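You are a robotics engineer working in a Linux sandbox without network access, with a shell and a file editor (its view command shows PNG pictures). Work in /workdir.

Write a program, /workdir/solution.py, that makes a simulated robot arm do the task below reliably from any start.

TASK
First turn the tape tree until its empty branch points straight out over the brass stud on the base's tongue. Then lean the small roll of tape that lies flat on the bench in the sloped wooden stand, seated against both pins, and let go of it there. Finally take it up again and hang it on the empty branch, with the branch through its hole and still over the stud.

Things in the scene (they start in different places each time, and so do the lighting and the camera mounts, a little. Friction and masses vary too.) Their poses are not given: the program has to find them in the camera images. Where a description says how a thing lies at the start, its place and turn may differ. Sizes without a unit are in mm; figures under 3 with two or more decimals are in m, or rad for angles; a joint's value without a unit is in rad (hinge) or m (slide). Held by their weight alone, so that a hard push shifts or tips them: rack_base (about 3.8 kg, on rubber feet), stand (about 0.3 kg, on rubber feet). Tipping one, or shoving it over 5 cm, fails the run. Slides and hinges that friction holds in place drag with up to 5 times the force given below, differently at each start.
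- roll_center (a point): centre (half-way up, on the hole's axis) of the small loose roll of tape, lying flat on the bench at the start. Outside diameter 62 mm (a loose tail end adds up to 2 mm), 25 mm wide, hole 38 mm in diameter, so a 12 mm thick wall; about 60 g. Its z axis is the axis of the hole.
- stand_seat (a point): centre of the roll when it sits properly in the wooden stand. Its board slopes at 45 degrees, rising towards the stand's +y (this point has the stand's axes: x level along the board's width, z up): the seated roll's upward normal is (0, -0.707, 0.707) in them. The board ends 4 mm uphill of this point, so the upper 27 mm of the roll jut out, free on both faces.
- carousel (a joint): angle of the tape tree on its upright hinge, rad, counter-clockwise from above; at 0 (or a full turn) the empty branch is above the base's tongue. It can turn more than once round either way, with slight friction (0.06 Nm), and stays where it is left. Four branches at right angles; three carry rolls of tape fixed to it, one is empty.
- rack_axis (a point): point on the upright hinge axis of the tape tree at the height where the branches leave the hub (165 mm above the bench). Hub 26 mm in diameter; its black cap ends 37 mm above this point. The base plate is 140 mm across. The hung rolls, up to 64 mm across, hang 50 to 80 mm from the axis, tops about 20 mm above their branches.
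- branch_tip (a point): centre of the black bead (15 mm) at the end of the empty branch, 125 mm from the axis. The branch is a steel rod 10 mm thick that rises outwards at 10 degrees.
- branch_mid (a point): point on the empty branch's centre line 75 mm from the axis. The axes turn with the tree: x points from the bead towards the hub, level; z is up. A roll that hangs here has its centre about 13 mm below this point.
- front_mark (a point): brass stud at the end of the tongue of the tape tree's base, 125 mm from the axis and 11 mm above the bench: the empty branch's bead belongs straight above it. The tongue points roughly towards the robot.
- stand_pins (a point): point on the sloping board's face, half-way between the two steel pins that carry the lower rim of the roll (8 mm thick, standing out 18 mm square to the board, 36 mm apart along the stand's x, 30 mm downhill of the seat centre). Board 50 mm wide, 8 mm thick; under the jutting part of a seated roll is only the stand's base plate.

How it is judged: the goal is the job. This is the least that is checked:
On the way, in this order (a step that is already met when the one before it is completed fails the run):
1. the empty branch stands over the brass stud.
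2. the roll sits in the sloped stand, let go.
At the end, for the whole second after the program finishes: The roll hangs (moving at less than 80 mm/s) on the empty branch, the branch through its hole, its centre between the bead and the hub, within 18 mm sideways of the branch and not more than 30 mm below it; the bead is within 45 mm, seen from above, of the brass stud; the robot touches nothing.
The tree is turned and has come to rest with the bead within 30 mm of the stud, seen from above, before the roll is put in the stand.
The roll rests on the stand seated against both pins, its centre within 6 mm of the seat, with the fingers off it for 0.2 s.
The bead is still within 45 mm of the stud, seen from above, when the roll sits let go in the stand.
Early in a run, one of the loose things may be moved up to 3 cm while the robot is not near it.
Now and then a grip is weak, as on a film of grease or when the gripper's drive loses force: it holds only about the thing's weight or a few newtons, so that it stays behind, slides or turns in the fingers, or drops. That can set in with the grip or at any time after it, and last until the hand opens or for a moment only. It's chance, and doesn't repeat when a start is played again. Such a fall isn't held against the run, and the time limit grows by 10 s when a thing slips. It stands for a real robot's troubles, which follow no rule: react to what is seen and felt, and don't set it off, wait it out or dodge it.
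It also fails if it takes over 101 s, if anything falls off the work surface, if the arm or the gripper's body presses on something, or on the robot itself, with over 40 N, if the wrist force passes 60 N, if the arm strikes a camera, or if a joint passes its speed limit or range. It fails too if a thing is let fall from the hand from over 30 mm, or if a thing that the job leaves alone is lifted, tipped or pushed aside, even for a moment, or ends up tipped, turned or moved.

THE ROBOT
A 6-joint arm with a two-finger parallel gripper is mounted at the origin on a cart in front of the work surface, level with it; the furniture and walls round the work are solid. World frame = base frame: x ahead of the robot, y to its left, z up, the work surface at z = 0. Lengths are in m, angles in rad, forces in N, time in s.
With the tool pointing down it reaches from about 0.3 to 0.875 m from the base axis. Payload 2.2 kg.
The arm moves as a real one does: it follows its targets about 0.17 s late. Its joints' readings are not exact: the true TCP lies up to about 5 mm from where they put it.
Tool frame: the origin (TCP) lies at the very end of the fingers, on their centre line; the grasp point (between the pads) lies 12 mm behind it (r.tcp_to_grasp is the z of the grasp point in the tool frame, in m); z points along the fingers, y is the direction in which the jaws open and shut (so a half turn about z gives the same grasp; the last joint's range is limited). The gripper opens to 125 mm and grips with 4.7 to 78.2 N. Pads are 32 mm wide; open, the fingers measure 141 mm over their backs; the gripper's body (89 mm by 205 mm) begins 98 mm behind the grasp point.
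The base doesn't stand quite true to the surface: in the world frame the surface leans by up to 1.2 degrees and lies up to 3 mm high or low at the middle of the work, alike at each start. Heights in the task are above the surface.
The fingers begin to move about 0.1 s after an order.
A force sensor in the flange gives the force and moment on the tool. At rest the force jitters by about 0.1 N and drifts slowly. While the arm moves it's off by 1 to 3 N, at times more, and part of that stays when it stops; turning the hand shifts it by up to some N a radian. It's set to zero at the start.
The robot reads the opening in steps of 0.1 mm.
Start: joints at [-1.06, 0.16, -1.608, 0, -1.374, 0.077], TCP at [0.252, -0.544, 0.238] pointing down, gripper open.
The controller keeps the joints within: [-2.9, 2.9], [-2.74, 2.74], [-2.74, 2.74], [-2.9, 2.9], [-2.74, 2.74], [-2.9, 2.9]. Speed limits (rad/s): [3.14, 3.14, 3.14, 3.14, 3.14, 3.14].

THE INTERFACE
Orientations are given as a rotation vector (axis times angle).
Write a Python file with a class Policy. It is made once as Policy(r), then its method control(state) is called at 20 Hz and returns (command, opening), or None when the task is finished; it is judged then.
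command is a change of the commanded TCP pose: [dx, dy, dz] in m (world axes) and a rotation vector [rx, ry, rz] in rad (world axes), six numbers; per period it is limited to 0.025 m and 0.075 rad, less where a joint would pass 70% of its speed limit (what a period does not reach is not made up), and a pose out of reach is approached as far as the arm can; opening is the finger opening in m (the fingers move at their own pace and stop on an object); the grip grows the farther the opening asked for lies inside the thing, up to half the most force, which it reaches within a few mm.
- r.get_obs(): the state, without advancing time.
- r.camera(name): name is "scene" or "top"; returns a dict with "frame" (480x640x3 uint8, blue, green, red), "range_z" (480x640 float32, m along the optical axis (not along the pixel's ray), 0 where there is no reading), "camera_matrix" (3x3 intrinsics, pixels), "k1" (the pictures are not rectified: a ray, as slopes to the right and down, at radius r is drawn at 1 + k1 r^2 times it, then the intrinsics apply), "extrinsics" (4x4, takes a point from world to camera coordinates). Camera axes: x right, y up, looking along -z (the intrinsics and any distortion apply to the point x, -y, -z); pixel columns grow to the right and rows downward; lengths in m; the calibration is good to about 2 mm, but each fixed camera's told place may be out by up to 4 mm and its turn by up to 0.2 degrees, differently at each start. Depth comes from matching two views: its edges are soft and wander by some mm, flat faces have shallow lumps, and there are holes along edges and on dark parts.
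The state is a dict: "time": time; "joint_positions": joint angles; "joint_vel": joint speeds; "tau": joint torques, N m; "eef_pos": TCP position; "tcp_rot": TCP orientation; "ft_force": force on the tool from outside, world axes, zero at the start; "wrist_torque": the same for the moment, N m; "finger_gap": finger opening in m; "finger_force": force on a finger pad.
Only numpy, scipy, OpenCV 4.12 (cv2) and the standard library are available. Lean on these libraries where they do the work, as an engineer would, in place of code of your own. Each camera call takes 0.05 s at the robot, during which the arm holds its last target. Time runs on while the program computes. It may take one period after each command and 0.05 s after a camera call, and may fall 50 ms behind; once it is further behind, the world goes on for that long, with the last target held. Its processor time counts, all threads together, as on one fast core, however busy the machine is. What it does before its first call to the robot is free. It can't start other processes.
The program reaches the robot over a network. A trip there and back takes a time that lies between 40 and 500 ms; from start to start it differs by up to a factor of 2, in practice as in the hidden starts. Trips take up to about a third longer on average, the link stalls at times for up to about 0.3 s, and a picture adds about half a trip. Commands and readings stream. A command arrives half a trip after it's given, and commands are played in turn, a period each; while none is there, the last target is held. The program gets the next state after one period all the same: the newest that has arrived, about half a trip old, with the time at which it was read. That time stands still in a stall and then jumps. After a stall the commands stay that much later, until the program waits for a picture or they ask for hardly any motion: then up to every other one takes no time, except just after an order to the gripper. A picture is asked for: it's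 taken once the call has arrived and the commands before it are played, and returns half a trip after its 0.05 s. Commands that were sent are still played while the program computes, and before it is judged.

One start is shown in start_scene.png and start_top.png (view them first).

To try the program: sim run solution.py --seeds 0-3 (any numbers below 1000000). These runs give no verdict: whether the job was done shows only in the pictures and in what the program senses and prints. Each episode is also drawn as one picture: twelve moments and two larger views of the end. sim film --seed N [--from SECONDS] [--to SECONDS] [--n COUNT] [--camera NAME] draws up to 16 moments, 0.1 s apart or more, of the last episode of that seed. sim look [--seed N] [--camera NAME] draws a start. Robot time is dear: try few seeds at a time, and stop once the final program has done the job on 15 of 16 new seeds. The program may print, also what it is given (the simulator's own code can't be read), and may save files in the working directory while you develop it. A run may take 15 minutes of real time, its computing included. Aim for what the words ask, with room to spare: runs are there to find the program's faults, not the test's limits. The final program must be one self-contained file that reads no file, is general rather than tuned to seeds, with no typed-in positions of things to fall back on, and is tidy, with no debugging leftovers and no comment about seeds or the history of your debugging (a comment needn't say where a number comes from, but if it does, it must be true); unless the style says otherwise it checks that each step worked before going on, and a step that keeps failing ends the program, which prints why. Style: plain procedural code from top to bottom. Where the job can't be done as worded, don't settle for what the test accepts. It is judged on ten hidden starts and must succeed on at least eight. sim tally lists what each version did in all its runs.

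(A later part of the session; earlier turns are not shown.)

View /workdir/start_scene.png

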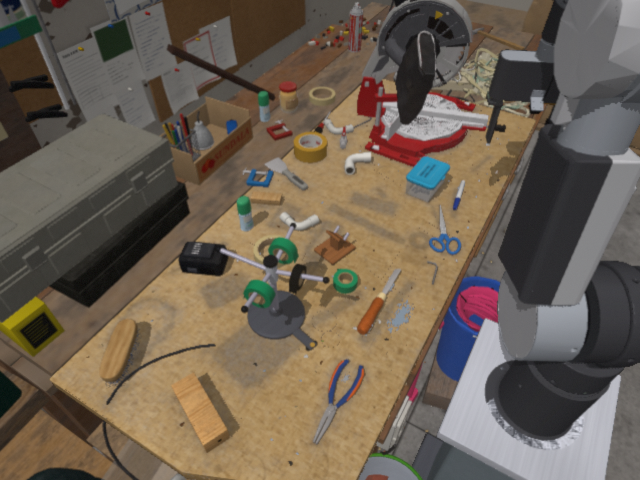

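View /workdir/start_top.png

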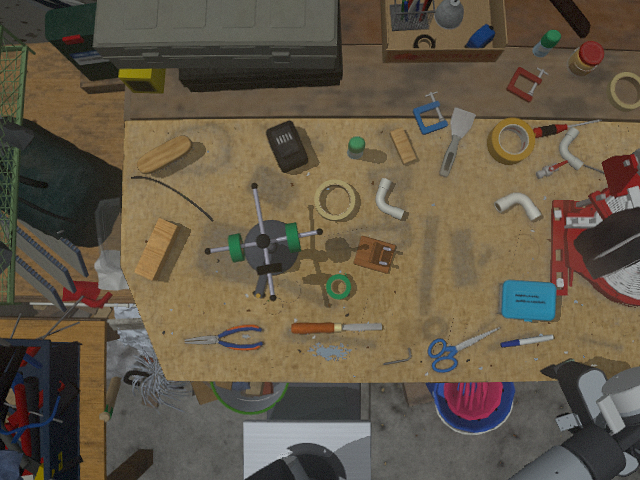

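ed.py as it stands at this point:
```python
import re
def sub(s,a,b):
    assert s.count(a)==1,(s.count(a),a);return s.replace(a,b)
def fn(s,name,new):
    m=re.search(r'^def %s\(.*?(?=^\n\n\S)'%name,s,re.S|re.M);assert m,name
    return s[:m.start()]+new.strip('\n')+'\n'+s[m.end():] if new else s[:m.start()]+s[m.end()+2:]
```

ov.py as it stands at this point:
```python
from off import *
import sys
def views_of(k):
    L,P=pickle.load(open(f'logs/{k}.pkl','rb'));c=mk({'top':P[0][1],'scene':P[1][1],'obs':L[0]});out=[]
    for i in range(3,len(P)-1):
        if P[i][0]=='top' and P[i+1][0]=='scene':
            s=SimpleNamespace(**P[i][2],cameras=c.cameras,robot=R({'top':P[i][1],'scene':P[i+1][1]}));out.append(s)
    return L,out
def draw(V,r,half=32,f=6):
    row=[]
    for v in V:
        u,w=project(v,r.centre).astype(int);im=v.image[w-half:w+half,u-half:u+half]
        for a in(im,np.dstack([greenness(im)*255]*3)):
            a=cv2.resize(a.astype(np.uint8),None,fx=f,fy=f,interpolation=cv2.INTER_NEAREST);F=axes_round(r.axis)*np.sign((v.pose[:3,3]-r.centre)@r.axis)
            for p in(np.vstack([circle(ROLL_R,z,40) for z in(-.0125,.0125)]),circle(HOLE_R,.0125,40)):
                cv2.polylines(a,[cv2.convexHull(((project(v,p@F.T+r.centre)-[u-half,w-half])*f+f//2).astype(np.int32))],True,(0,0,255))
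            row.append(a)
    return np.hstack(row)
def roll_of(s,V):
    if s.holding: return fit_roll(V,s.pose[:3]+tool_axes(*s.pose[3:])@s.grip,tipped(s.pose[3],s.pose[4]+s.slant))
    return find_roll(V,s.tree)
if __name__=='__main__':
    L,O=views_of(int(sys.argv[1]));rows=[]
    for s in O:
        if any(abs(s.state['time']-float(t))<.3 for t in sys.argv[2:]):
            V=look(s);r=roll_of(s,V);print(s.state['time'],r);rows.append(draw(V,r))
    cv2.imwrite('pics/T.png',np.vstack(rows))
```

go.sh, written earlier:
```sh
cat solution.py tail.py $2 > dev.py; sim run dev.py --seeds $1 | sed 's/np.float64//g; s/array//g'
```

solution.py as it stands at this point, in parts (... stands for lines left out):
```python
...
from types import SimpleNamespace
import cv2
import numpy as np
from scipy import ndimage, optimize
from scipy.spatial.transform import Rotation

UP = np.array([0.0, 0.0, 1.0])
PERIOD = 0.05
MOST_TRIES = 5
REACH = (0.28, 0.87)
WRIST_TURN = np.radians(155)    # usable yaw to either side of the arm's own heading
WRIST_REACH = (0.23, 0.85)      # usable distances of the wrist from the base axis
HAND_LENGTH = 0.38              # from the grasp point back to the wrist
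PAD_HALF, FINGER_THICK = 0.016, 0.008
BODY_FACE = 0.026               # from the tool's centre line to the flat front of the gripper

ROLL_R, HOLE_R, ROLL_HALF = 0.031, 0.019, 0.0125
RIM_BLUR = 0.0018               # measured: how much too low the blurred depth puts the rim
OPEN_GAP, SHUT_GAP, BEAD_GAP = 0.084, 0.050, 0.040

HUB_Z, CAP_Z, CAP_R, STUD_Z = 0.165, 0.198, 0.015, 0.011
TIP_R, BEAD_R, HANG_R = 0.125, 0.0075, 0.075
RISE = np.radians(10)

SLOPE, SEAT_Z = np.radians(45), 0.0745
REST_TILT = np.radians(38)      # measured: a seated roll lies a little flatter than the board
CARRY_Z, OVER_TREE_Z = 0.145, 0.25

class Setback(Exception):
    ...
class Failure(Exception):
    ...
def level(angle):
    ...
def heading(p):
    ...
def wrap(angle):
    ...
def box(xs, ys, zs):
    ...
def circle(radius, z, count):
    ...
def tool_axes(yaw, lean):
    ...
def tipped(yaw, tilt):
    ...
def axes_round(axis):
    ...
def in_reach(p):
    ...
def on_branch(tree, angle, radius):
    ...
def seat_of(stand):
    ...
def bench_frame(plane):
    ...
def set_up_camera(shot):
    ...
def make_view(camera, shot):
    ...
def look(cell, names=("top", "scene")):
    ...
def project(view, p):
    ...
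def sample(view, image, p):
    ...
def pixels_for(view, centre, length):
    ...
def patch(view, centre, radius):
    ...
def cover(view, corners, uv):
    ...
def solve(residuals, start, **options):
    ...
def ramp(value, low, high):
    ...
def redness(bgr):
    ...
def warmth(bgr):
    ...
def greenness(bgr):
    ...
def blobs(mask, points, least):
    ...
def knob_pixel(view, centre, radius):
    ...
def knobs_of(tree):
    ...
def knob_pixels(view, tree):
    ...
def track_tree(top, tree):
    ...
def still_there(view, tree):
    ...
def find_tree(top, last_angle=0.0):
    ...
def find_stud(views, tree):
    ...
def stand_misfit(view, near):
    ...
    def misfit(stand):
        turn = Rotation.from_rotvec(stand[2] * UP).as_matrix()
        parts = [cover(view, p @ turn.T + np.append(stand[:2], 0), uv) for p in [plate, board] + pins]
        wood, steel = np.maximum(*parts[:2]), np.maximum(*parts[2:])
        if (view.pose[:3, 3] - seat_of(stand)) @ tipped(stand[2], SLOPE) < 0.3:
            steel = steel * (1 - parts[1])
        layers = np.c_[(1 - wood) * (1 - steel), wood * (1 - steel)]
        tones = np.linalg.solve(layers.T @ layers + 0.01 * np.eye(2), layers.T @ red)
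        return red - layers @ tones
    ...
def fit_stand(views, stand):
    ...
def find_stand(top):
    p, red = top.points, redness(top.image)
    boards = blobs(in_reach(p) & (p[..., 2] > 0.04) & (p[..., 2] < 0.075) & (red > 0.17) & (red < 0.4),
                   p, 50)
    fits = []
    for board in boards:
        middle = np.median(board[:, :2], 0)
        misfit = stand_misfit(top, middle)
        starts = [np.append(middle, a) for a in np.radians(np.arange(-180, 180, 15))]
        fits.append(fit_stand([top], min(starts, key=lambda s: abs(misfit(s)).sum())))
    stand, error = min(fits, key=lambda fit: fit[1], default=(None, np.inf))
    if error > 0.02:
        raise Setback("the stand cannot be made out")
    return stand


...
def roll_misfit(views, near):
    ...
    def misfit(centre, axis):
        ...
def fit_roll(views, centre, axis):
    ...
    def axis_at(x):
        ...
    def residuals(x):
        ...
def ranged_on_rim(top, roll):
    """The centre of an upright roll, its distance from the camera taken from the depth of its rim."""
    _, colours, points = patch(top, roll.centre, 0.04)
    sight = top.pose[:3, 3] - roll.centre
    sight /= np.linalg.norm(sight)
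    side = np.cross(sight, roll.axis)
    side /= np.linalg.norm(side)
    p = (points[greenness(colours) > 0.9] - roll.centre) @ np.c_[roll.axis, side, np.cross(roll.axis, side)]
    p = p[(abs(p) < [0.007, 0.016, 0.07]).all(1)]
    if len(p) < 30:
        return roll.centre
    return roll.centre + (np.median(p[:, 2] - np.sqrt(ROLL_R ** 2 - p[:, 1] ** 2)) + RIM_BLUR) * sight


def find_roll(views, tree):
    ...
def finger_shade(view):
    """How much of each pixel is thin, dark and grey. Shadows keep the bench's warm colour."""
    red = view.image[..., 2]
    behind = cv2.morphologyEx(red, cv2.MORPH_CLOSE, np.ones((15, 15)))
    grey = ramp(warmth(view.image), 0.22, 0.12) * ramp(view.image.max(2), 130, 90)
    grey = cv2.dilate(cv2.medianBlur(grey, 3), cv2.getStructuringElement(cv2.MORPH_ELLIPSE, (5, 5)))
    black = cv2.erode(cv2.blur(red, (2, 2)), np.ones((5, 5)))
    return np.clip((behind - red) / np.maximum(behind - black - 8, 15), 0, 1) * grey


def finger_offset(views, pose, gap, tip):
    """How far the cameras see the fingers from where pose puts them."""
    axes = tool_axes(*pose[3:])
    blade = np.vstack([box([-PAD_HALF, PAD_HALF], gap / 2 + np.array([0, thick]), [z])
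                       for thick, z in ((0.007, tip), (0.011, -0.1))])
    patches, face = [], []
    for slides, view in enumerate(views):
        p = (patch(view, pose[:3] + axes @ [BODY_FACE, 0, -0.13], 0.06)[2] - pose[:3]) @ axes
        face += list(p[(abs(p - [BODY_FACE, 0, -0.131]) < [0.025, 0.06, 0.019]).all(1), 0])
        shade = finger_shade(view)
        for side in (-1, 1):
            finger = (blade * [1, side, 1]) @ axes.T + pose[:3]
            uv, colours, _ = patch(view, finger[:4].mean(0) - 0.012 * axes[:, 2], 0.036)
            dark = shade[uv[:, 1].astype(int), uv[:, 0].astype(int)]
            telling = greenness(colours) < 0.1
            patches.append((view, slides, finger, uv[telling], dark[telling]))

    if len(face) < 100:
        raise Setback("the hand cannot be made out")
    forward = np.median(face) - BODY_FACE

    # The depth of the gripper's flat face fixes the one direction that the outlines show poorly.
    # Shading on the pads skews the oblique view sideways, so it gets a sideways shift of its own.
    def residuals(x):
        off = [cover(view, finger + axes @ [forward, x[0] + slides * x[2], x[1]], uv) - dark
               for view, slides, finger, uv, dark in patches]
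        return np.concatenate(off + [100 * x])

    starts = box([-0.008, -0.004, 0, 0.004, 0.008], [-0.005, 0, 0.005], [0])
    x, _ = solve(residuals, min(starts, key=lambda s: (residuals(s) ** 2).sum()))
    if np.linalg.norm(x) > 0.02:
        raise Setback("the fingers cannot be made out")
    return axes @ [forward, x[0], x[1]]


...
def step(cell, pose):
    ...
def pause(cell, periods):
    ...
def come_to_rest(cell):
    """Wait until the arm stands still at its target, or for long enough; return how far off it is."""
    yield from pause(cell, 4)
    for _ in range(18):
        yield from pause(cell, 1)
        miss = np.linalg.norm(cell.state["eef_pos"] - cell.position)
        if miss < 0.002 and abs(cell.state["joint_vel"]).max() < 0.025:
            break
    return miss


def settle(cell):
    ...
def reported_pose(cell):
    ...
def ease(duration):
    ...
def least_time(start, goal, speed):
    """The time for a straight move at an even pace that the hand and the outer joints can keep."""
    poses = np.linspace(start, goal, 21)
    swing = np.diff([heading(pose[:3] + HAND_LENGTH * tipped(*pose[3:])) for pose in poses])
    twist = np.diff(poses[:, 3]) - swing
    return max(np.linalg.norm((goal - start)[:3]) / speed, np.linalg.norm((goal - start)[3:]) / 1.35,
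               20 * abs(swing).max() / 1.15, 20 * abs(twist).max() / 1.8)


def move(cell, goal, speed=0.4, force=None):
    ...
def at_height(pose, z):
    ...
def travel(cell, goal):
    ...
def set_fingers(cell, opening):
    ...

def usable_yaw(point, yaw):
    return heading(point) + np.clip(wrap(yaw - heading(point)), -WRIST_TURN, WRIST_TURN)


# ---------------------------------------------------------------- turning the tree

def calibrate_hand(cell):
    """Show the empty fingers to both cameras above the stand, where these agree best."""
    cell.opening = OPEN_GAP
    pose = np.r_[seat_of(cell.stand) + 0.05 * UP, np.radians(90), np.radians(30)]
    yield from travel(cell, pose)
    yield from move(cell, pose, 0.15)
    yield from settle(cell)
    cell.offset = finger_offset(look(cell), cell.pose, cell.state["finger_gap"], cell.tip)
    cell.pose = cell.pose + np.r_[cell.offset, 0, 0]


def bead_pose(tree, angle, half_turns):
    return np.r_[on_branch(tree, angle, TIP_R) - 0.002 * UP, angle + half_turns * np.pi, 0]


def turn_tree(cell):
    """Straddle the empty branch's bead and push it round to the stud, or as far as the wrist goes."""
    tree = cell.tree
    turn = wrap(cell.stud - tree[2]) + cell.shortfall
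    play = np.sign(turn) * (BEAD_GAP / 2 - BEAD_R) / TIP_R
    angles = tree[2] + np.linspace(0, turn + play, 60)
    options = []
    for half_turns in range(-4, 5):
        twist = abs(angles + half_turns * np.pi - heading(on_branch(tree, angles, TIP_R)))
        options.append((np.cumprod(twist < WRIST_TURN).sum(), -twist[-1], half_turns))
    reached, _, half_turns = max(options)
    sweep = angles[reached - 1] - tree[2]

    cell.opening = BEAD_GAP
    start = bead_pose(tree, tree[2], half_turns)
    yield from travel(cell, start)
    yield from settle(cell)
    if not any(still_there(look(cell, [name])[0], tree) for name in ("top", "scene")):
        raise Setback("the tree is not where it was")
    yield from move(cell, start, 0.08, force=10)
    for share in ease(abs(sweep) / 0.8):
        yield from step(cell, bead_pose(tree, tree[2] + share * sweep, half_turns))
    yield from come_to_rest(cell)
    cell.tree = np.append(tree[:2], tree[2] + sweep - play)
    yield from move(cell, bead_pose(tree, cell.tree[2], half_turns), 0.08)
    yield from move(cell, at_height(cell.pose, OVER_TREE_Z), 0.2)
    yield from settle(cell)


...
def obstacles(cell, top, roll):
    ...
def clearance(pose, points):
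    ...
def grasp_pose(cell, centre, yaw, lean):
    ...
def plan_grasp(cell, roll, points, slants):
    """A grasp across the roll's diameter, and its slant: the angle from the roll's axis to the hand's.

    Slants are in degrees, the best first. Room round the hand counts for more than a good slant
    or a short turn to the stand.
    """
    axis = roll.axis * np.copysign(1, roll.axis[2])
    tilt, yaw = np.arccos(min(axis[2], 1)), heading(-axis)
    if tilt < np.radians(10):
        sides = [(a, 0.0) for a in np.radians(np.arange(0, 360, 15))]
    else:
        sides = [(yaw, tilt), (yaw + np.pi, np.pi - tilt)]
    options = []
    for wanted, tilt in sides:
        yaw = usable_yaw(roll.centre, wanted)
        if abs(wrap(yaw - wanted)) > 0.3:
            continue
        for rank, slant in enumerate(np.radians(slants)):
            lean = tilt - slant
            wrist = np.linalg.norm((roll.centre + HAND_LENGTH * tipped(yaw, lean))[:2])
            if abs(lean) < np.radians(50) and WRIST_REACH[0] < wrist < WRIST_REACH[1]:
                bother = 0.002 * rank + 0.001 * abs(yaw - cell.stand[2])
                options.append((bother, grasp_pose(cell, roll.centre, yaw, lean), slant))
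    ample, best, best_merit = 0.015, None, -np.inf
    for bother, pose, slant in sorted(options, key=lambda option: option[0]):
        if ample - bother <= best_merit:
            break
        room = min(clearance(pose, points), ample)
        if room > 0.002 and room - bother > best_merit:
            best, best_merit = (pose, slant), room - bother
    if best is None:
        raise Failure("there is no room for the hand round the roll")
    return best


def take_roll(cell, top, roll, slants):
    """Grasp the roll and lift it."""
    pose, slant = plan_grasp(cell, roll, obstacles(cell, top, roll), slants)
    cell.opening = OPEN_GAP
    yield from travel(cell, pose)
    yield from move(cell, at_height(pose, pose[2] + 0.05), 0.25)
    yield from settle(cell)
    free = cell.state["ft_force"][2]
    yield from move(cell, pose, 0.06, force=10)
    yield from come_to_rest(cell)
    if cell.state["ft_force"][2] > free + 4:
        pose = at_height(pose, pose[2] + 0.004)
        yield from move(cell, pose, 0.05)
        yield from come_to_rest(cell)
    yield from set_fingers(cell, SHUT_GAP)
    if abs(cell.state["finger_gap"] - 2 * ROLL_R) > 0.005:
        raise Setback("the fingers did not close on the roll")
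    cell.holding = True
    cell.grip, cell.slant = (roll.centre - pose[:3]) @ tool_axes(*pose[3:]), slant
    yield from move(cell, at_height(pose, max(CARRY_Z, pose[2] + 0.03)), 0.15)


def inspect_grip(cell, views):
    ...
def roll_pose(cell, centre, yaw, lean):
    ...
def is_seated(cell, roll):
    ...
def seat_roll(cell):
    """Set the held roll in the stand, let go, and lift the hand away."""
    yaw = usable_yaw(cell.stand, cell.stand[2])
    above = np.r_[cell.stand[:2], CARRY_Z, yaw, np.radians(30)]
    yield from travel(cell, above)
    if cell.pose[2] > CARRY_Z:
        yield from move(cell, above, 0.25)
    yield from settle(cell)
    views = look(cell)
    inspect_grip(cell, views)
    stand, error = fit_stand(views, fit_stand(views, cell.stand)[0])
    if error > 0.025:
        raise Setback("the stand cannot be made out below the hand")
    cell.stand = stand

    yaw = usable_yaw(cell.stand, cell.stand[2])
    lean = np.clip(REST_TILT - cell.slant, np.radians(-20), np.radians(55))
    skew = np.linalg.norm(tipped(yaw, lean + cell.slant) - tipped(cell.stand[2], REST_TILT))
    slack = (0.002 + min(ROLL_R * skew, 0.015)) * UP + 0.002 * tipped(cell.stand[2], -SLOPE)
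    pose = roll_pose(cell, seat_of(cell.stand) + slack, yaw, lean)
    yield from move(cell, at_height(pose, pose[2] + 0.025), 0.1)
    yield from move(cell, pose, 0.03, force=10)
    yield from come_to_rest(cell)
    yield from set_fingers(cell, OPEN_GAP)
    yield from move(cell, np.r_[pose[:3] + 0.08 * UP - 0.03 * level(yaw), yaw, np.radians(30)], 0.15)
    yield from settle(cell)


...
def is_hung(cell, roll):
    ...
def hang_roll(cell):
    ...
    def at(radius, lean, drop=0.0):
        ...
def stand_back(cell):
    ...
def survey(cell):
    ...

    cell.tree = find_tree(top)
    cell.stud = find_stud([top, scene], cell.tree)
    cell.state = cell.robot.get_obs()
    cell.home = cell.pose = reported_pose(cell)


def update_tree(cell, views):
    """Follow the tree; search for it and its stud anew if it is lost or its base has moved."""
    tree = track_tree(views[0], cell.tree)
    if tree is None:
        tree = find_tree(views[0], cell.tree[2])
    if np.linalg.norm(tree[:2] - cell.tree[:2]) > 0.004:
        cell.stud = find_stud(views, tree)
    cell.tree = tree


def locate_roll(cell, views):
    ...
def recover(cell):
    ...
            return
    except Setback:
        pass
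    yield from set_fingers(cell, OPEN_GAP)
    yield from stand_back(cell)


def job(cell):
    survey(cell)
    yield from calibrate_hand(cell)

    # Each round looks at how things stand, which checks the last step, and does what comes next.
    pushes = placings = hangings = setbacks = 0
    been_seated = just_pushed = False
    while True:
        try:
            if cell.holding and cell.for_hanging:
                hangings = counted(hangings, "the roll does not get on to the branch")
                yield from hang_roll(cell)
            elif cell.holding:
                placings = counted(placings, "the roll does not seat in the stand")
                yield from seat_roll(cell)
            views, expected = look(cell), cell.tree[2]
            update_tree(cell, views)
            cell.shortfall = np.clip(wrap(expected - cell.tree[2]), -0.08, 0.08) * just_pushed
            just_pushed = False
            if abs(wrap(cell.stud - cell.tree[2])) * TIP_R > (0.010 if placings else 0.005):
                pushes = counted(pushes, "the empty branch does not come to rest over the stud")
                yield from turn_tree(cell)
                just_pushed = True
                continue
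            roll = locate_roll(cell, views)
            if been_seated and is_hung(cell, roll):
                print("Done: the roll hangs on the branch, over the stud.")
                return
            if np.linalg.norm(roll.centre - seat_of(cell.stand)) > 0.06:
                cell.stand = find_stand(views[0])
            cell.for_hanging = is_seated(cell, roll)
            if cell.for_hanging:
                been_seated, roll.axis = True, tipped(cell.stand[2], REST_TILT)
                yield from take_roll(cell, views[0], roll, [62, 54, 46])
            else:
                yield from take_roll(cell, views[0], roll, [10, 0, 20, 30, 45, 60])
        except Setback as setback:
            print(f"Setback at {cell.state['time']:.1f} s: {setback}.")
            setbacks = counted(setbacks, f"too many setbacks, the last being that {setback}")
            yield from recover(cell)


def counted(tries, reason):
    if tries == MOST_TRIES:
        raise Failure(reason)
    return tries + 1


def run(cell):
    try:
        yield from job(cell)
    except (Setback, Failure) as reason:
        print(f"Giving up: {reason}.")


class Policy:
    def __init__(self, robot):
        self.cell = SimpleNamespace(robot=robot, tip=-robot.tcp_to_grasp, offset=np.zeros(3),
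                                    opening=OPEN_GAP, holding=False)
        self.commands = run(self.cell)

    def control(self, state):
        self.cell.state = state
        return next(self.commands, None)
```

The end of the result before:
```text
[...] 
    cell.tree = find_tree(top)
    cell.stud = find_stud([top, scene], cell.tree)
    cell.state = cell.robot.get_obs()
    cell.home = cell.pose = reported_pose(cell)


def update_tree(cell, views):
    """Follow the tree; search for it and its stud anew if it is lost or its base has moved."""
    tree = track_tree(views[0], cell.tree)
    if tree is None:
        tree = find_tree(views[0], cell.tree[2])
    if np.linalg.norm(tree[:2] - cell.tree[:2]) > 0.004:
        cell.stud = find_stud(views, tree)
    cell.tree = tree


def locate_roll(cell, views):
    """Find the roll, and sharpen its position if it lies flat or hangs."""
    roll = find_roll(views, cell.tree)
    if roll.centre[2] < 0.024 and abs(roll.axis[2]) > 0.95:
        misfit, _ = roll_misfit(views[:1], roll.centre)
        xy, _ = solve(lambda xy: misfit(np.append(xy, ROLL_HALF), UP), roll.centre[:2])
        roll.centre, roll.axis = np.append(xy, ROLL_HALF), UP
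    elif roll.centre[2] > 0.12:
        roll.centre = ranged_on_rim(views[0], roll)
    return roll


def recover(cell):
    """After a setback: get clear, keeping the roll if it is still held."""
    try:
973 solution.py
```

```bash
cd /workdir; cat > e9.py <<'E'
from ed import *
s=open('solution.py').read()
i=s.index('def calibrate_hand');j=s.index('def bead_pose');cal=s[i:j];s=s[:i]+s[j:]
s=sub(s,'def update_tree(',cal+'def update_tree(')
s=s[:s.index('def job(cell)')]+'''def counted(tries, reason):
    """One more try, unless there have been enough."""
    if tries == MOST_TRIES:
        raise Failure(reason)
    return tries + 1


def job(cell):
    """Each round looks at how things stand, which checks the last step, and does the next one."""
    pushes = placings = hangings = setbacks = 0
    surveyed = calibrated = just_pushed = been_seated = False
    while True:
        try:
            if not surveyed:
                survey(cell)
                surveyed = True
            if not calibrated:
                yield from calibrate_hand(cell)
                calibrated = True

            if cell.holding and cell.for_hanging:
                hangings = counted(hangings, "the roll does not get on to the branch")
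                yield from hang_roll(cell)
            elif cell.holding:
                placings = counted(placings, "the roll does not seat in the stand")
                yield from seat_roll(cell)

            views, expected = look(cell), cell.tree[2]
            update_tree(cell, views)
            shortfall = np.clip(wrap(expected - cell.tree[2]), -0.08, 0.08) if just_pushed else 0
            bead_off, just_pushed = abs(wrap(cell.stud - cell.tree[2])) * TIP_R, False
            if bead_off > (0.010 if placings else 0.005):
                pushes = counted(pushes, "the empty branch does not come to rest over the stud")
                yield from turn_tree(cell, shortfall)
                just_pushed = True
                continue

            roll = locate_roll(cell, views)
            if been_seated and is_hung(cell, roll):
                print(f"Done: the roll hangs, with the bead {1000 * bead_off:.1f} mm off the stud.")
                return
            seat_off = np.linalg.norm(roll.centre - seat_of(cell.stand))
            if seat_off > 0.06:
                cell.stand = find_stand(views[0])
            cell.for_hanging = is_seated(cell, roll)
            if cell.for_hanging:
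                print(f"The roll sits in the stand, {1000 * seat_off:.1f} mm off the seat.")
                been_seated, roll.axis = True, tipped(cell.stand[2], REST_TILT)
                yield from take_roll(cell, views[0], roll, [62, 54, 46])
            else:
                yield from take_roll(cell, views[0], roll, [10, 0, 20, 30, 45, 60])
        except Setback as setback:
            print(f"Setback: {setback}.")
            setbacks = counted(setbacks, f"too many setbacks, the last being that {setback}")
            if surveyed:
                yield from recover(cell)


'''+s[s.index('def run(cell)'):]
s=fn(s,'counted','') if s.count('def counted')>1 else s
s=sub(s,"def turn_tree(cell):\n    \"\"\"Straddle the empty branch's bead and push it round to the stud, or as far as the wrist goes.\"\"\"","def turn_tree(cell, shortfall):\n    \"\"\"Straddle the empty branch's bead and push it round to the stud, or as far as the wrist goes.\n\n    Shortfall is the angle by which the last push missed.\n    \"\"\"")
s=sub(s,"+ cell.shortfall","+ shortfall")
s=sub(s,"Wait until the arm stands still at its target, or for long enough; return how far off it is.","Wait a limited time for the arm to stand still at its target; return how far off it is.")
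s=sub(s,"A grasp across the roll's diameter, and its slant: the angle from the roll's axis to the hand's.","A grasp across the roll's diameter, and its slant: the angle from roll axis to hand axis.")
s=sub(s,"The centre of an upright roll, its distance from the camera taken from the depth of its rim.","The centre of an upright roll, moved along the line of sight to suit its rim's depth.")
s=sub(s,'''    p = (points[greenness(colours) > 0.9] - roll.centre) @ np.c_[roll.axis, side, np.cross(roll.axis, side)]
''','''    axes = np.c_[roll.axis, side, np.cross(roll.axis, side)]
    p = (points[greenness(colours) > 0.9] - roll.centre) @ axes
''')
s=sub(s,'''    return roll.centre + (np.median(p[:, 2] - np.sqrt(ROLL_R ** 2 - p[:, 1] ** 2)) + RIM_BLUR) * sight
''','''    nearer = np.median(p[:, 2] - np.sqrt(ROLL_R ** 2 - p[:, 1] ** 2)) + RIM_BLUR
    return roll.centre + nearer * sight
''')
s=sub(s,'''    boards = blobs(in_reach(p) & (p[..., 2] > 0.04) & (p[..., 2] < 0.075) & (red > 0.17) & (red < 0.4),
                   p, 50)
    fits = []
    for board in boards:
''','''    raised_wood = (p[..., 2] > 0.04) & (p[..., 2] < 0.075) & (red > 0.17) & (red < 0.4)
    fits = []
    for board in blobs(in_reach(p) & raised_wood, p, 50):
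''')
s=sub(s,'''        parts = [cover(view, p @ turn.T + np.append(stand[:2], 0), uv) for p in [plate, board] + pins]
''','''        foot = np.append(stand[:2], 0)
        parts = [cover(view, p @ turn.T + foot, uv) for p in [plate, board] + pins]
''')
s=sub(s,'''    grey = cv2.dilate(cv2.medianBlur(grey, 3), cv2.getStructuringElement(cv2.MORPH_ELLIPSE, (5, 5)))
''','''    disc = cv2.getStructuringElement(cv2.MORPH_ELLIPSE, (5, 5))
    grey = cv2.dilate(cv2.medianBlur(grey, 3), disc)
''')
s=sub(s,'''    yield from move(cell, np.r_[pose[:3] + 0.08 * UP - 0.03 * level(yaw), yaw, np.radians(30)], 0.15)
''','''    away = pose[:3] + 0.08 * UP - 0.03 * level(yaw)
    yield from move(cell, np.r_[away, yaw, np.radians(30)], 0.15)
''')
s=sub(s,'''    return max(np.linalg.norm((goal - start)[:3]) / speed, np.linalg.norm((goal - start)[3:]) / 1.35,
''','''    way = goal - start
    return max(np.linalg.norm(way[:3]) / speed, np.linalg.norm(way[3:]) / 1.35,
''')
s=sub(s,'''    if cell.state["ft_force"][2] > free + 4:
''','''    if cell.state["ft_force"][2] > free + 4:    # a fingertip rests on the bench
''')
s=sub(s,'''    if len(face) < 100:''','''    if len(face) < 100:''')
open('solution.py','w').write(s)
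E
python3 e9.py; awk 'length>100{print FNR": "length}' solution.py; grep -c 'def counted' solution.py; sed -n '325,482p' solution.py
cat > edge.py <<'E'
_hr=hang_roll
def hang_roll(cell):
    global hang_roll
    hang_roll=_hr
    p=roll_pose(cell,np.r_[cell.spot[:2],.034],cell.pose[3]+.5,np.pi/2-cell.slant)
    yield from travel(cell,p);yield from move(cell,at_height(p,.06),.2);yield from move(cell,p,.05);yield from come_to_rest(cell)
    yield from set_fingers(cell,OPEN_GAP);raise Setback('TEST: left on edge')
_lr=locate_roll
def locate_roll(cell,v):
    r=_lr(cell,v)
    if not hasattr(cell,'spot'):cell.spot=r.centre
    return r
E
bash go.sh 15-16 edge.py | grep -v 'track_tree\|set_fingers\|miss 4' | cut -c1-200
```

```text
1
        if (view.pose[:3, 3] - seat_of(stand)) @ tipped(stand[2], SLOPE) < 0.3:
            steel = steel * (1 - parts[1])
        layers = np.c_[(1 - wood) * (1 - steel), wood * (1 - steel)]
        tones = np.linalg.solve(layers.T @ layers + 0.01 * np.eye(2), layers.T @ red)
        return red - layers @ tones
    return misfit


def fit_stand(views, stand):
    """The refined pose of the stand, and the typical colour error that remains."""
    misfits = [stand_misfit(view, stand) for view in views]
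    stand, off = solve(lambda s: np.concatenate([f(s) for f in misfits]), stand,
                       loss="soft_l1", f_scale=0.02)
    return stand, np.minimum(abs(off), 0.06).mean()


def find_stand(top):
    p, red = top.points, redness(top.image)
    raised_wood = (p[..., 2] > 0.04) & (p[..., 2] < 0.075) & (red > 0.17) & (red < 0.4)
    fits = []
    for board in blobs(in_reach(p) & raised_wood, p, 50):
        middle = np.median(board[:, :2], 0)
        misfit = stand_misfit(top, middle)
        starts = [np.append(middle, a) for a in np.radians(np.arange(-180, 180, 15))]
        fits.append(fit_stand([top], min(starts, key=lambda s: abs(misfit(s)).sum())))
    stand, error = min(fits, key=lambda fit: fit[1], default=(None, np.inf))
    if error > 0.02:
        raise Setback("the stand cannot be made out")
    return stand


# ---------------------------------------------------------------- seeing the roll and the fingers

def roll_misfit(views, near):
    """A function that compares a roll with the green round near. Grey things may hide it."""
    wall = np.vstack([circle(ROLL_R, -ROLL_HALF, 20), circle(ROLL_R, ROLL_HALF, 20)])
    hole = circle(HOLE_R, ROLL_HALF, 16)
    patches = []
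    for view in views:
        uv, colours, points = patch(view, near, 0.055)
        green, offset = greenness(colours), points - near
        other_green = (green > 0.1) & (np.linalg.norm(offset, axis=1) > 0.048)
        in_front = offset @ view.pose[:3, 2] > 0.05
        telling = ((green > 0.1) | (warmth(colours) > 0.15)) & ~other_green & ~in_front
        patches.append((view, uv[telling], green[telling]))

    def misfit(centre, axis):
        off = []
        for view, uv, green in patches:
            facing = axes_round(axis) * np.copysign(1, (view.pose[:3, 3] - centre) @ axis)
            drawn = cover(view, wall @ facing.T + centre, uv)
            off.append(drawn * (1 - cover(view, hole @ facing.T + centre, uv)) - green)
        return np.concatenate(off)
    return misfit, sum(green.sum() for _, _, green in patches)


def fit_roll(views, centre, axis):
    """The roll near a guess: centre, axis, and the share of its green that the fit gets wrong."""
    misfit, area = roll_misfit(views, centre)
    if area < 60:
        return SimpleNamespace(centre=centre, axis=axis, error=np.inf)
    turn = axes_round(axis)

    def axis_at(x):
        return turn @ Rotation.from_rotvec([x[3], x[4], 0]).apply(UP)

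    def residuals(x):
        return np.r_[misfit(x[:3], axis_at(x)), 40 * (x[:3] - centre), x[3:]]

    x, off = solve(residuals, np.r_[centre, 0, 0])
    return SimpleNamespace(centre=x[:3], axis=axis_at(x), error=(off[:-5] ** 2).sum() / area)


def ranged_on_rim(top, roll):
    """The centre of an upright roll, moved along the line of sight to suit its rim's depth."""
    _, colours, points = patch(top, roll.centre, 0.04)
    sight = top.pose[:3, 3] - roll.centre
    sight /= np.linalg.norm(sight)
    side = np.cross(sight, roll.axis)
    side /= np.linalg.norm(side)
    axes = np.c_[roll.axis, side, np.cross(roll.axis, side)]
    p = (points[greenness(colours) > 0.9] - roll.centre) @ axes
    p = p[(abs(p) < [0.007, 0.016, 0.07]).all(1)]
    if len(p) < 30:
        return roll.centre
    nearer = np.median(p[:, 2] - np.sqrt(ROLL_R ** 2 - p[:, 1] ** 2)) + RIM_BLUR
    return roll.centre + nearer * sight


def find_roll(views, tree):
    """The loose roll, however it lies."""
    fits = []
    for view in views:
        green = (greenness(view.image) > 0.7) & in_reach(view.points) & (view.points[..., 2] < 0.22)
        p = (view.points[green] - np.append(tree[:2], 0)) @ tool_axes(tree[2], 0)
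        fixed = (abs(p[:, :2]).max(1) < 0.11) & (-p[:, 2] > 0.1) & (abs(p[:, 1]) > p[:, 0])
        green[green] = ~fixed
        for blob in blobs(green, view.points, 60):
            centre = np.median(blob, 0) - 0.01 * view.pose[:3, 2]
            if np.ptp(blob[:, :2], axis=0).max() < 0.042:
                continue
            misfit, _ = roll_misfit(views, centre)
            axes = [UP] + [tipped(yaw, np.pi / 4) for yaw in np.arange(8) * np.pi / 4]
            axes += [level(yaw) for yaw in np.arange(8) * np.pi / 8]
            axes.sort(key=lambda axis: (misfit(centre, axis) ** 2).sum())
            for axis in axes[:3]:
                fits.append(fit_roll(views, centre, axis))
                if fits[-1].error < 0.1:
                    return fits[-1]
    roll = min(fits, key=lambda fit: fit.error, default=None)
    if roll is None or roll.error > 0.25:
        raise Setback("the loose roll cannot be made out")
    return roll


def finger_shade(view):
    """How much of each pixel is thin, dark and grey. Shadows keep the bench's warm colour."""
    red = view.image[..., 2]
    behind = cv2.morphologyEx(red, cv2.MORPH_CLOSE, np.ones((15, 15)))
    grey = ramp(warmth(view.image), 0.22, 0.12) * ramp(view.image.max(2), 130, 90)
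    disc = cv2.getStructuringElement(cv2.MORPH_ELLIPSE, (5, 5))
    grey = cv2.dilate(cv2.medianBlur(grey, 3), disc)
    black = cv2.erode(cv2.blur(red, (2, 2)), np.ones((5, 5)))
    return np.clip((behind - red) / np.maximum(behind - black - 8, 15), 0, 1) * grey


def finger_offset(views, pose, gap, tip):
    """How far the cameras see the fingers from where pose puts them."""
    axes = tool_axes(*pose[3:])
    blade = np.vstack([box([-PAD_HALF, PAD_HALF], gap / 2 + np.array([0, thick]), [z])
                       for thick, z in ((0.007, tip), (0.011, -0.1))])
    patches, face = [], []
    for slides, view in enumerate(views):
        p = (patch(view, pose[:3] + axes @ [BODY_FACE, 0, -0.13], 0.06)[2] - pose[:3]) @ axes
        face += list(p[(abs(p - [BODY_FACE, 0, -0.131]) < [0.025, 0.06, 0.019]).all(1), 0])
        shade = finger_shade(view)
        for side in (-1, 1):
            finger = (blade * [1, side, 1]) @ axes.T + pose[:3]
            uv, colours, _ = patch(view, finger[:4].mean(0) - 0.012 * axes[:, 2], 0.036)
            dark = shade[uv[:, 1].astype(int), uv[:, 0].astype(int)]
            telling = greenness(colours) < 0.1
            patches.append((view, slides, finger, uv[telling], dark[telling]))

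    if len(face) < 100:
        raise Setback("the hand cannot be made out")
    forward = np.median(face) - BODY_FACE

    # The depth of the gripper's flat face fixes the one direction that the outlines show poorly.
    # Shading on the pads skews the oblique view sideways, so it gets a sideways shift of its own.
    def residuals(x):
        off = [cover(view, finger + axes @ [forward, x[0] + slides * x[2], x[1]], uv) - dark
               for view, slides, finger, uv, dark in patches]
        return np.concatenate(off + [100 * x])

    starts = box([-0.008, -0.004, 0, 0.004, 0.008], [-0.005, 0, 0.005], [0])
    x, _ = solve(residuals, min(starts, key=lambda s: (residuals(s) ** 2).sum()))
    if np.linalg.norm(x) > 0.02:
        raise Setback("the fingers cannot be made out")
seed 15: ran (76.79 s, 0.41 s of it while the program computed)
  peaks (forces smoothed over 0.04 s; joint_speed as a share of its limit): {'wrist_N': 2.24, 'joint_speed': 0.6}
  printed:
      5.0 calibrate_hand [ 1.9  2.8 -2.3]
     15.6   guarded 10 peak [ 3.9 -3.8 -1. ]
     17.1 locate_roll (([413.9, -94. ,  12.5]), ([  0.,   0., 100.]), (0.048), 'stand', ([ 485.3, -336.2,   77.5]), 'vs seat', ([ 112.4, -122.1,  200.1]), 'vs branch', ([  18.6, -233.7,  165.7]))
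     17.1 plan_grasp (([413.9, -94. ,  22.1,  75. , -10. ]), 'room', 26)
     22.2   guarded 10 peak [0.9 0.8 0. ]
     25.7 inspect_grip (([2.8, 0.2, 9.3]), (10.2))
     28.5   guarded 10 peak [-0.8 -1.2  1.6]
     30.4 locate_roll (([ 485.7, -334.9,   72.2]), ([-11., -69.,  72.]), (0.068), 'stand', ([ 485.3, -336.6,   77.8]), 'vs seat', ([-0.4,  0. ,  2.8]), 'vs branch', ([-122. , -443.4,  106. ]))
    The roll sits in the stand, 2.8 mm off the seat.
     30.4 plan_grasp (([ 485.2, -337.3,   66.7,   77.8,  -24. ]), 'room', 45)
     34.1   guarded 10 peak [-1.2 -1.2  0.1]
    Setback: TEST: left on edge.
     43.9 locate_roll (([418.5, -95.9,  31.1]), ([-29.,  96.,   0.]), (0.042), 'stand', ([ 485.3, -336.6,   77.8]), 'vs seat', ([ 125.6, -116.3,  187. ]), 'vs branch', ([  12.9, -234.8,  147.1]))
     43.9 plan_grasp (([417.7, -93.4,  28.5, 106.6,  45.2]), 'room', 14)
     49.9   guarded 10 peak [-0.7 -0.5  0.9]
     54.6 inspect_grip (([-0.2,  0.9, -5.9]), (44.5))
     57.4   guarded 10 peak [ 0.2  0.7 -1.3]
     59.4 locate_roll (([ 485.6, -334.9,   72.1]), ([-11., -68.,  72.]), (0.066), 'stand', ([ 485.2, -336.5,   77.6]), 'vs seat', ([-0.6,  0.1,  2.8]), 'vs branch', ([-121.8, -443.4,  106.1]))
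    The roll sits in the stand, 2.9 mm off the seat.
     59.4 plan_grasp (([ 485.1, -337.3,   66.6,   77.6,  -24. ]), 'room', 15)
     63.1   guarded 10 peak [-1.1 -1.  -0.2]
     67.7 inspect_grip (([-6.6, -1.7, -9.5]), (61.5))
     71.9   guarded 6 peak [-0.6 -1.  -0.6]
     75.0 locate_roll (([507.6, 122.9, 163.7]), ([-93.,  32.,  18.]), (0.054), 'stand', ([ 485.2, -336.5,   77.6]), 'vs seat', ([383.6, -77.1, 257.5]), 'vs branch', ([-7.7,  0.5, 14.5]))
    Done: the roll hangs, with the bead 2.3 mm off the stud.
    log 23 qmax [1.07, 0.57, 2.37, 0.53, 1.83, 2.64]
seed 16: ran (74.49 s, 0.9 s of it while the program computed)
  peaks (forces smoothed over 0.04 s; joint_speed as a share of its limit): {'wrist_N': 4.66, 'joint_speed': 0.67}
  printed:
      5.1 calibrate_hand [ 0.7 -3.2 -5.5]
     13.6   guarded 10 peak [ 2.6 -6.4  0.3]
     15.2 locate_roll (([ 504. , -162. ,   12.5]), ([  0.,   0., 100.]), (0.049), 'stand', ([ 579.4, -311.5,  115.4]), 'vs seat', ([ 74.5,  -4. , 162.2]), 'vs branch', ([  18. , -381.2,  165.7]))
     15.2 plan_grasp (([ 504. , -162. ,   22.1,  120. ,  -10. ]), 'room', 96)
     20.8   guarded 10 peak [ 0.8 -0.7 -0.9]
     24.1 inspect_grip (([ 2.5,  1.2, 11.5]), (10.1))
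     26.7   guarded 10 peak [ 0.2 -0.2  1.4]
     28.6 locate_roll (([ 578.6, -310.7,   73.5]), ([ 28., -61.,  74.]), (0.064), 'stand', ([ 579. , -311.8,  114.7]), 'vs seat', ([0.2, 0.1, 1.6]), 'vs branch', ([ -73.6, -519.9,  104.7]))
    The roll sits in the stand, 1.6 mm off the seat.
     28.6 plan_grasp (([ 579.6, -312.9,   68. ,  114.7,  -24. ]), 'room', 21)
     32.3   guarded 10 peak [0.7 0.1 1.2]
    Setback: TEST: left on edge.
     42.7 locate_roll (([ 500.8, -164.5,   31.5]), ([-80.,  59.,  -4.]), (0.072), 'stand', ([ 579. , -311.8,  114.7]), 'vs seat', ([ 87.4,  -9.5, 148.1]), 'vs branch', ([  21. , -384. ,  146.7]))
     42.7 plan_grasp (([ 498.7, -162.6,   28.4,  136.8,   42.8]), 'room', 4)
     48.8   guarded 10 peak [-0.  -0.1  1. ]
     51.8 inspect_grip (([ 0.5,  1.1, -4.4]), (44.8))
     54.7   guarded 10 peak [-0.  -2.1  1. ]
     56.8 locate_roll (([ 577.8, -310.8,   73.4]), ([ 31., -60.,  73.]), (0.061), 'stand', ([ 579.4, -311.8,  115.3]), 'vs seat', ([ 0.3, -1. ,  1.9]), 'vs branch', ([ -73. , -520.1,  104.8]))
    The roll sits in the stand, 2.1 mm off the seat.
     56.8 plan_grasp (([ 578.5, -312.3,   67.7,  115.3,  -16. ]), 'room', 14)
     60.4   guarded 10 peak [1.2 0.1 0.2]
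     65.4 inspect_grip (([-5.3, -5.4, -7.4]), (54.4))
     69.5   guarded 6 peak [-0.4 -1.4  0.5]
     72.4 locate_roll (([608.2, 213.2, 159.6]), ([ 98., -13., -17.]), (0.11), 'stand', ([ 579.4, -311.8,  115.3]), 'vs seat', ([387.2, 250.1, 266.8]), 'vs branch', ([-40.5,   3.7,  18.6]))
    Done: the roll hangs, with the bead 2.4 mm off the stud.
    log 22 qmax [1.07, 0.85, 2.29, 0.53, 1.87, 2.88]
seed 15 drawn, picture: /workdir/pics/film_37_15.png
seed 16 drawn, picture: /workdir/pics/film_37_16.png
2 run
```

```bash
cd /workdir; cat > e10.py <<'E'
from ed import *
s=open('solution.py').read()
s=sub(s,'''        telling = ((green > 0.1) | (warmth(colours) > 0.15)) & ~other_green & ~in_front
''','''        board = (redness(colours) > 0.14) & (abs(points[:, 2] - 0.055) < 0.025) & (near[2] > 0.05)
        telling = ((green > 0.1) | (warmth(colours) > 0.15)) & ~(other_green | in_front | board)
''')
s=sub(s,"Grey things may hide it.","Only bench colours count\n    as its absence, because the fingers, the tree or the stand's board may hide part of it.\n    ")
s=sub(s,"0.125, 0.0075, 0.075","0.125, 0.0075, 0.086")
s=sub(s,"np.radians(155)","np.radians(152)")
s=sub(s,'''        fixed = (abs(p[:, :2]).max(1) < 0.11) & (-p[:, 2] > 0.1) & (abs(p[:, 1]) > p[:, 0])
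        green[green] = ~fixed
''','''        on_tree = (abs(p[:, :2]).max(1) < 0.11) & (-p[:, 2] > 0.1)
        green[green] = ~on_tree | (p[:, 0] > abs(p[:, 1]))    # leave out the three fixed rolls
''')
s=sub(s,"        if (view.pose[:3, 3] - seat_of(stand)) @ tipped(stand[2], SLOPE) < 0.3:\n            steel = steel * (1 - parts[1])\n","        if (view.pose[:3, 3] - seat_of(stand)) @ tipped(stand[2], SLOPE) < 0.3:\n            steel = steel * (1 - parts[1])    # from behind, the board hides the pins\n")
open('solution.py','w').write(s)
E
cat > o8.py <<'E'
from ov import *
for k in range(12,24):
    L,O=views_of(k)
    for s in O:
        if not s.holding and s.pose[4]>.5 and s.state['time']>20:
            r=locate_roll(s,look(s));print(k,((r.centre-seat_of(s.stand))@tool_axes(s.stand[2],SLOPE)*1e3).round(1),np.degrees(np.arccos(abs(r.axis@tipped(s.stand[2],REST_TILT)))).round(1),round(r.error,3));break
E
OMP_NUM_THREADS=1 python3 o8.py >a.txt; python3 e10.py; OMP_NUM_THREADS=1 python3 o8.py >b.txt; paste a.txt b.txt; awk 'length>100{print FNR": "length}' solution.py
```

```text
12 [1.  0.1 0.9] 0.2 0.038	12 [1.  0.1 0.9] 0.1 0.037
13 [0.9 0.2 0.5] 1.3 0.039	13 [0.8 0.3 0.6] 1.3 0.038
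14 [ 0.2 -1.   1.3] 0.8 0.066	14 [ 0.3 -1.   1.3] 0.9 0.064
15 [0.5 0.  0.7] 0.3 0.04	15 [0.5 0.1 0.8] 0.6 0.038
16 [-2.   0.3  2. ] 2.7 0.047	16 [-2.   0.3  2.1] 3.4 0.045
17 [-0.4 -0.5  1.7] 2.4 0.073	17 [-0.1 -0.4  1.7] 2.3 0.071
18 [1.  0.1 1.2] 1.1 0.036	18 [1.  0.1 1.2] 1.1 0.035
19 [0.2 0.1 0.9] 0.8 0.034	19 [0.3 0.1 0.9] 0.8 0.034
20 [-1.4  0.2  2.9] 5.7 0.07	20 [-1.3  0.2  2.8] 5.7 0.07
21 [-0.2 -0.3  1.3] 2.1 0.058	21 [-0.2 -0.4  1.3] 2.1 0.055
22 [0.2 0.1 1.6] 4.4 0.064	22 [0.2 0.1 1.6] 4.4 0.062
23 [-0.4  0.   2.8] 6.3 0.068	23 [0.9 0.  1.3] 0.9 0.035
```

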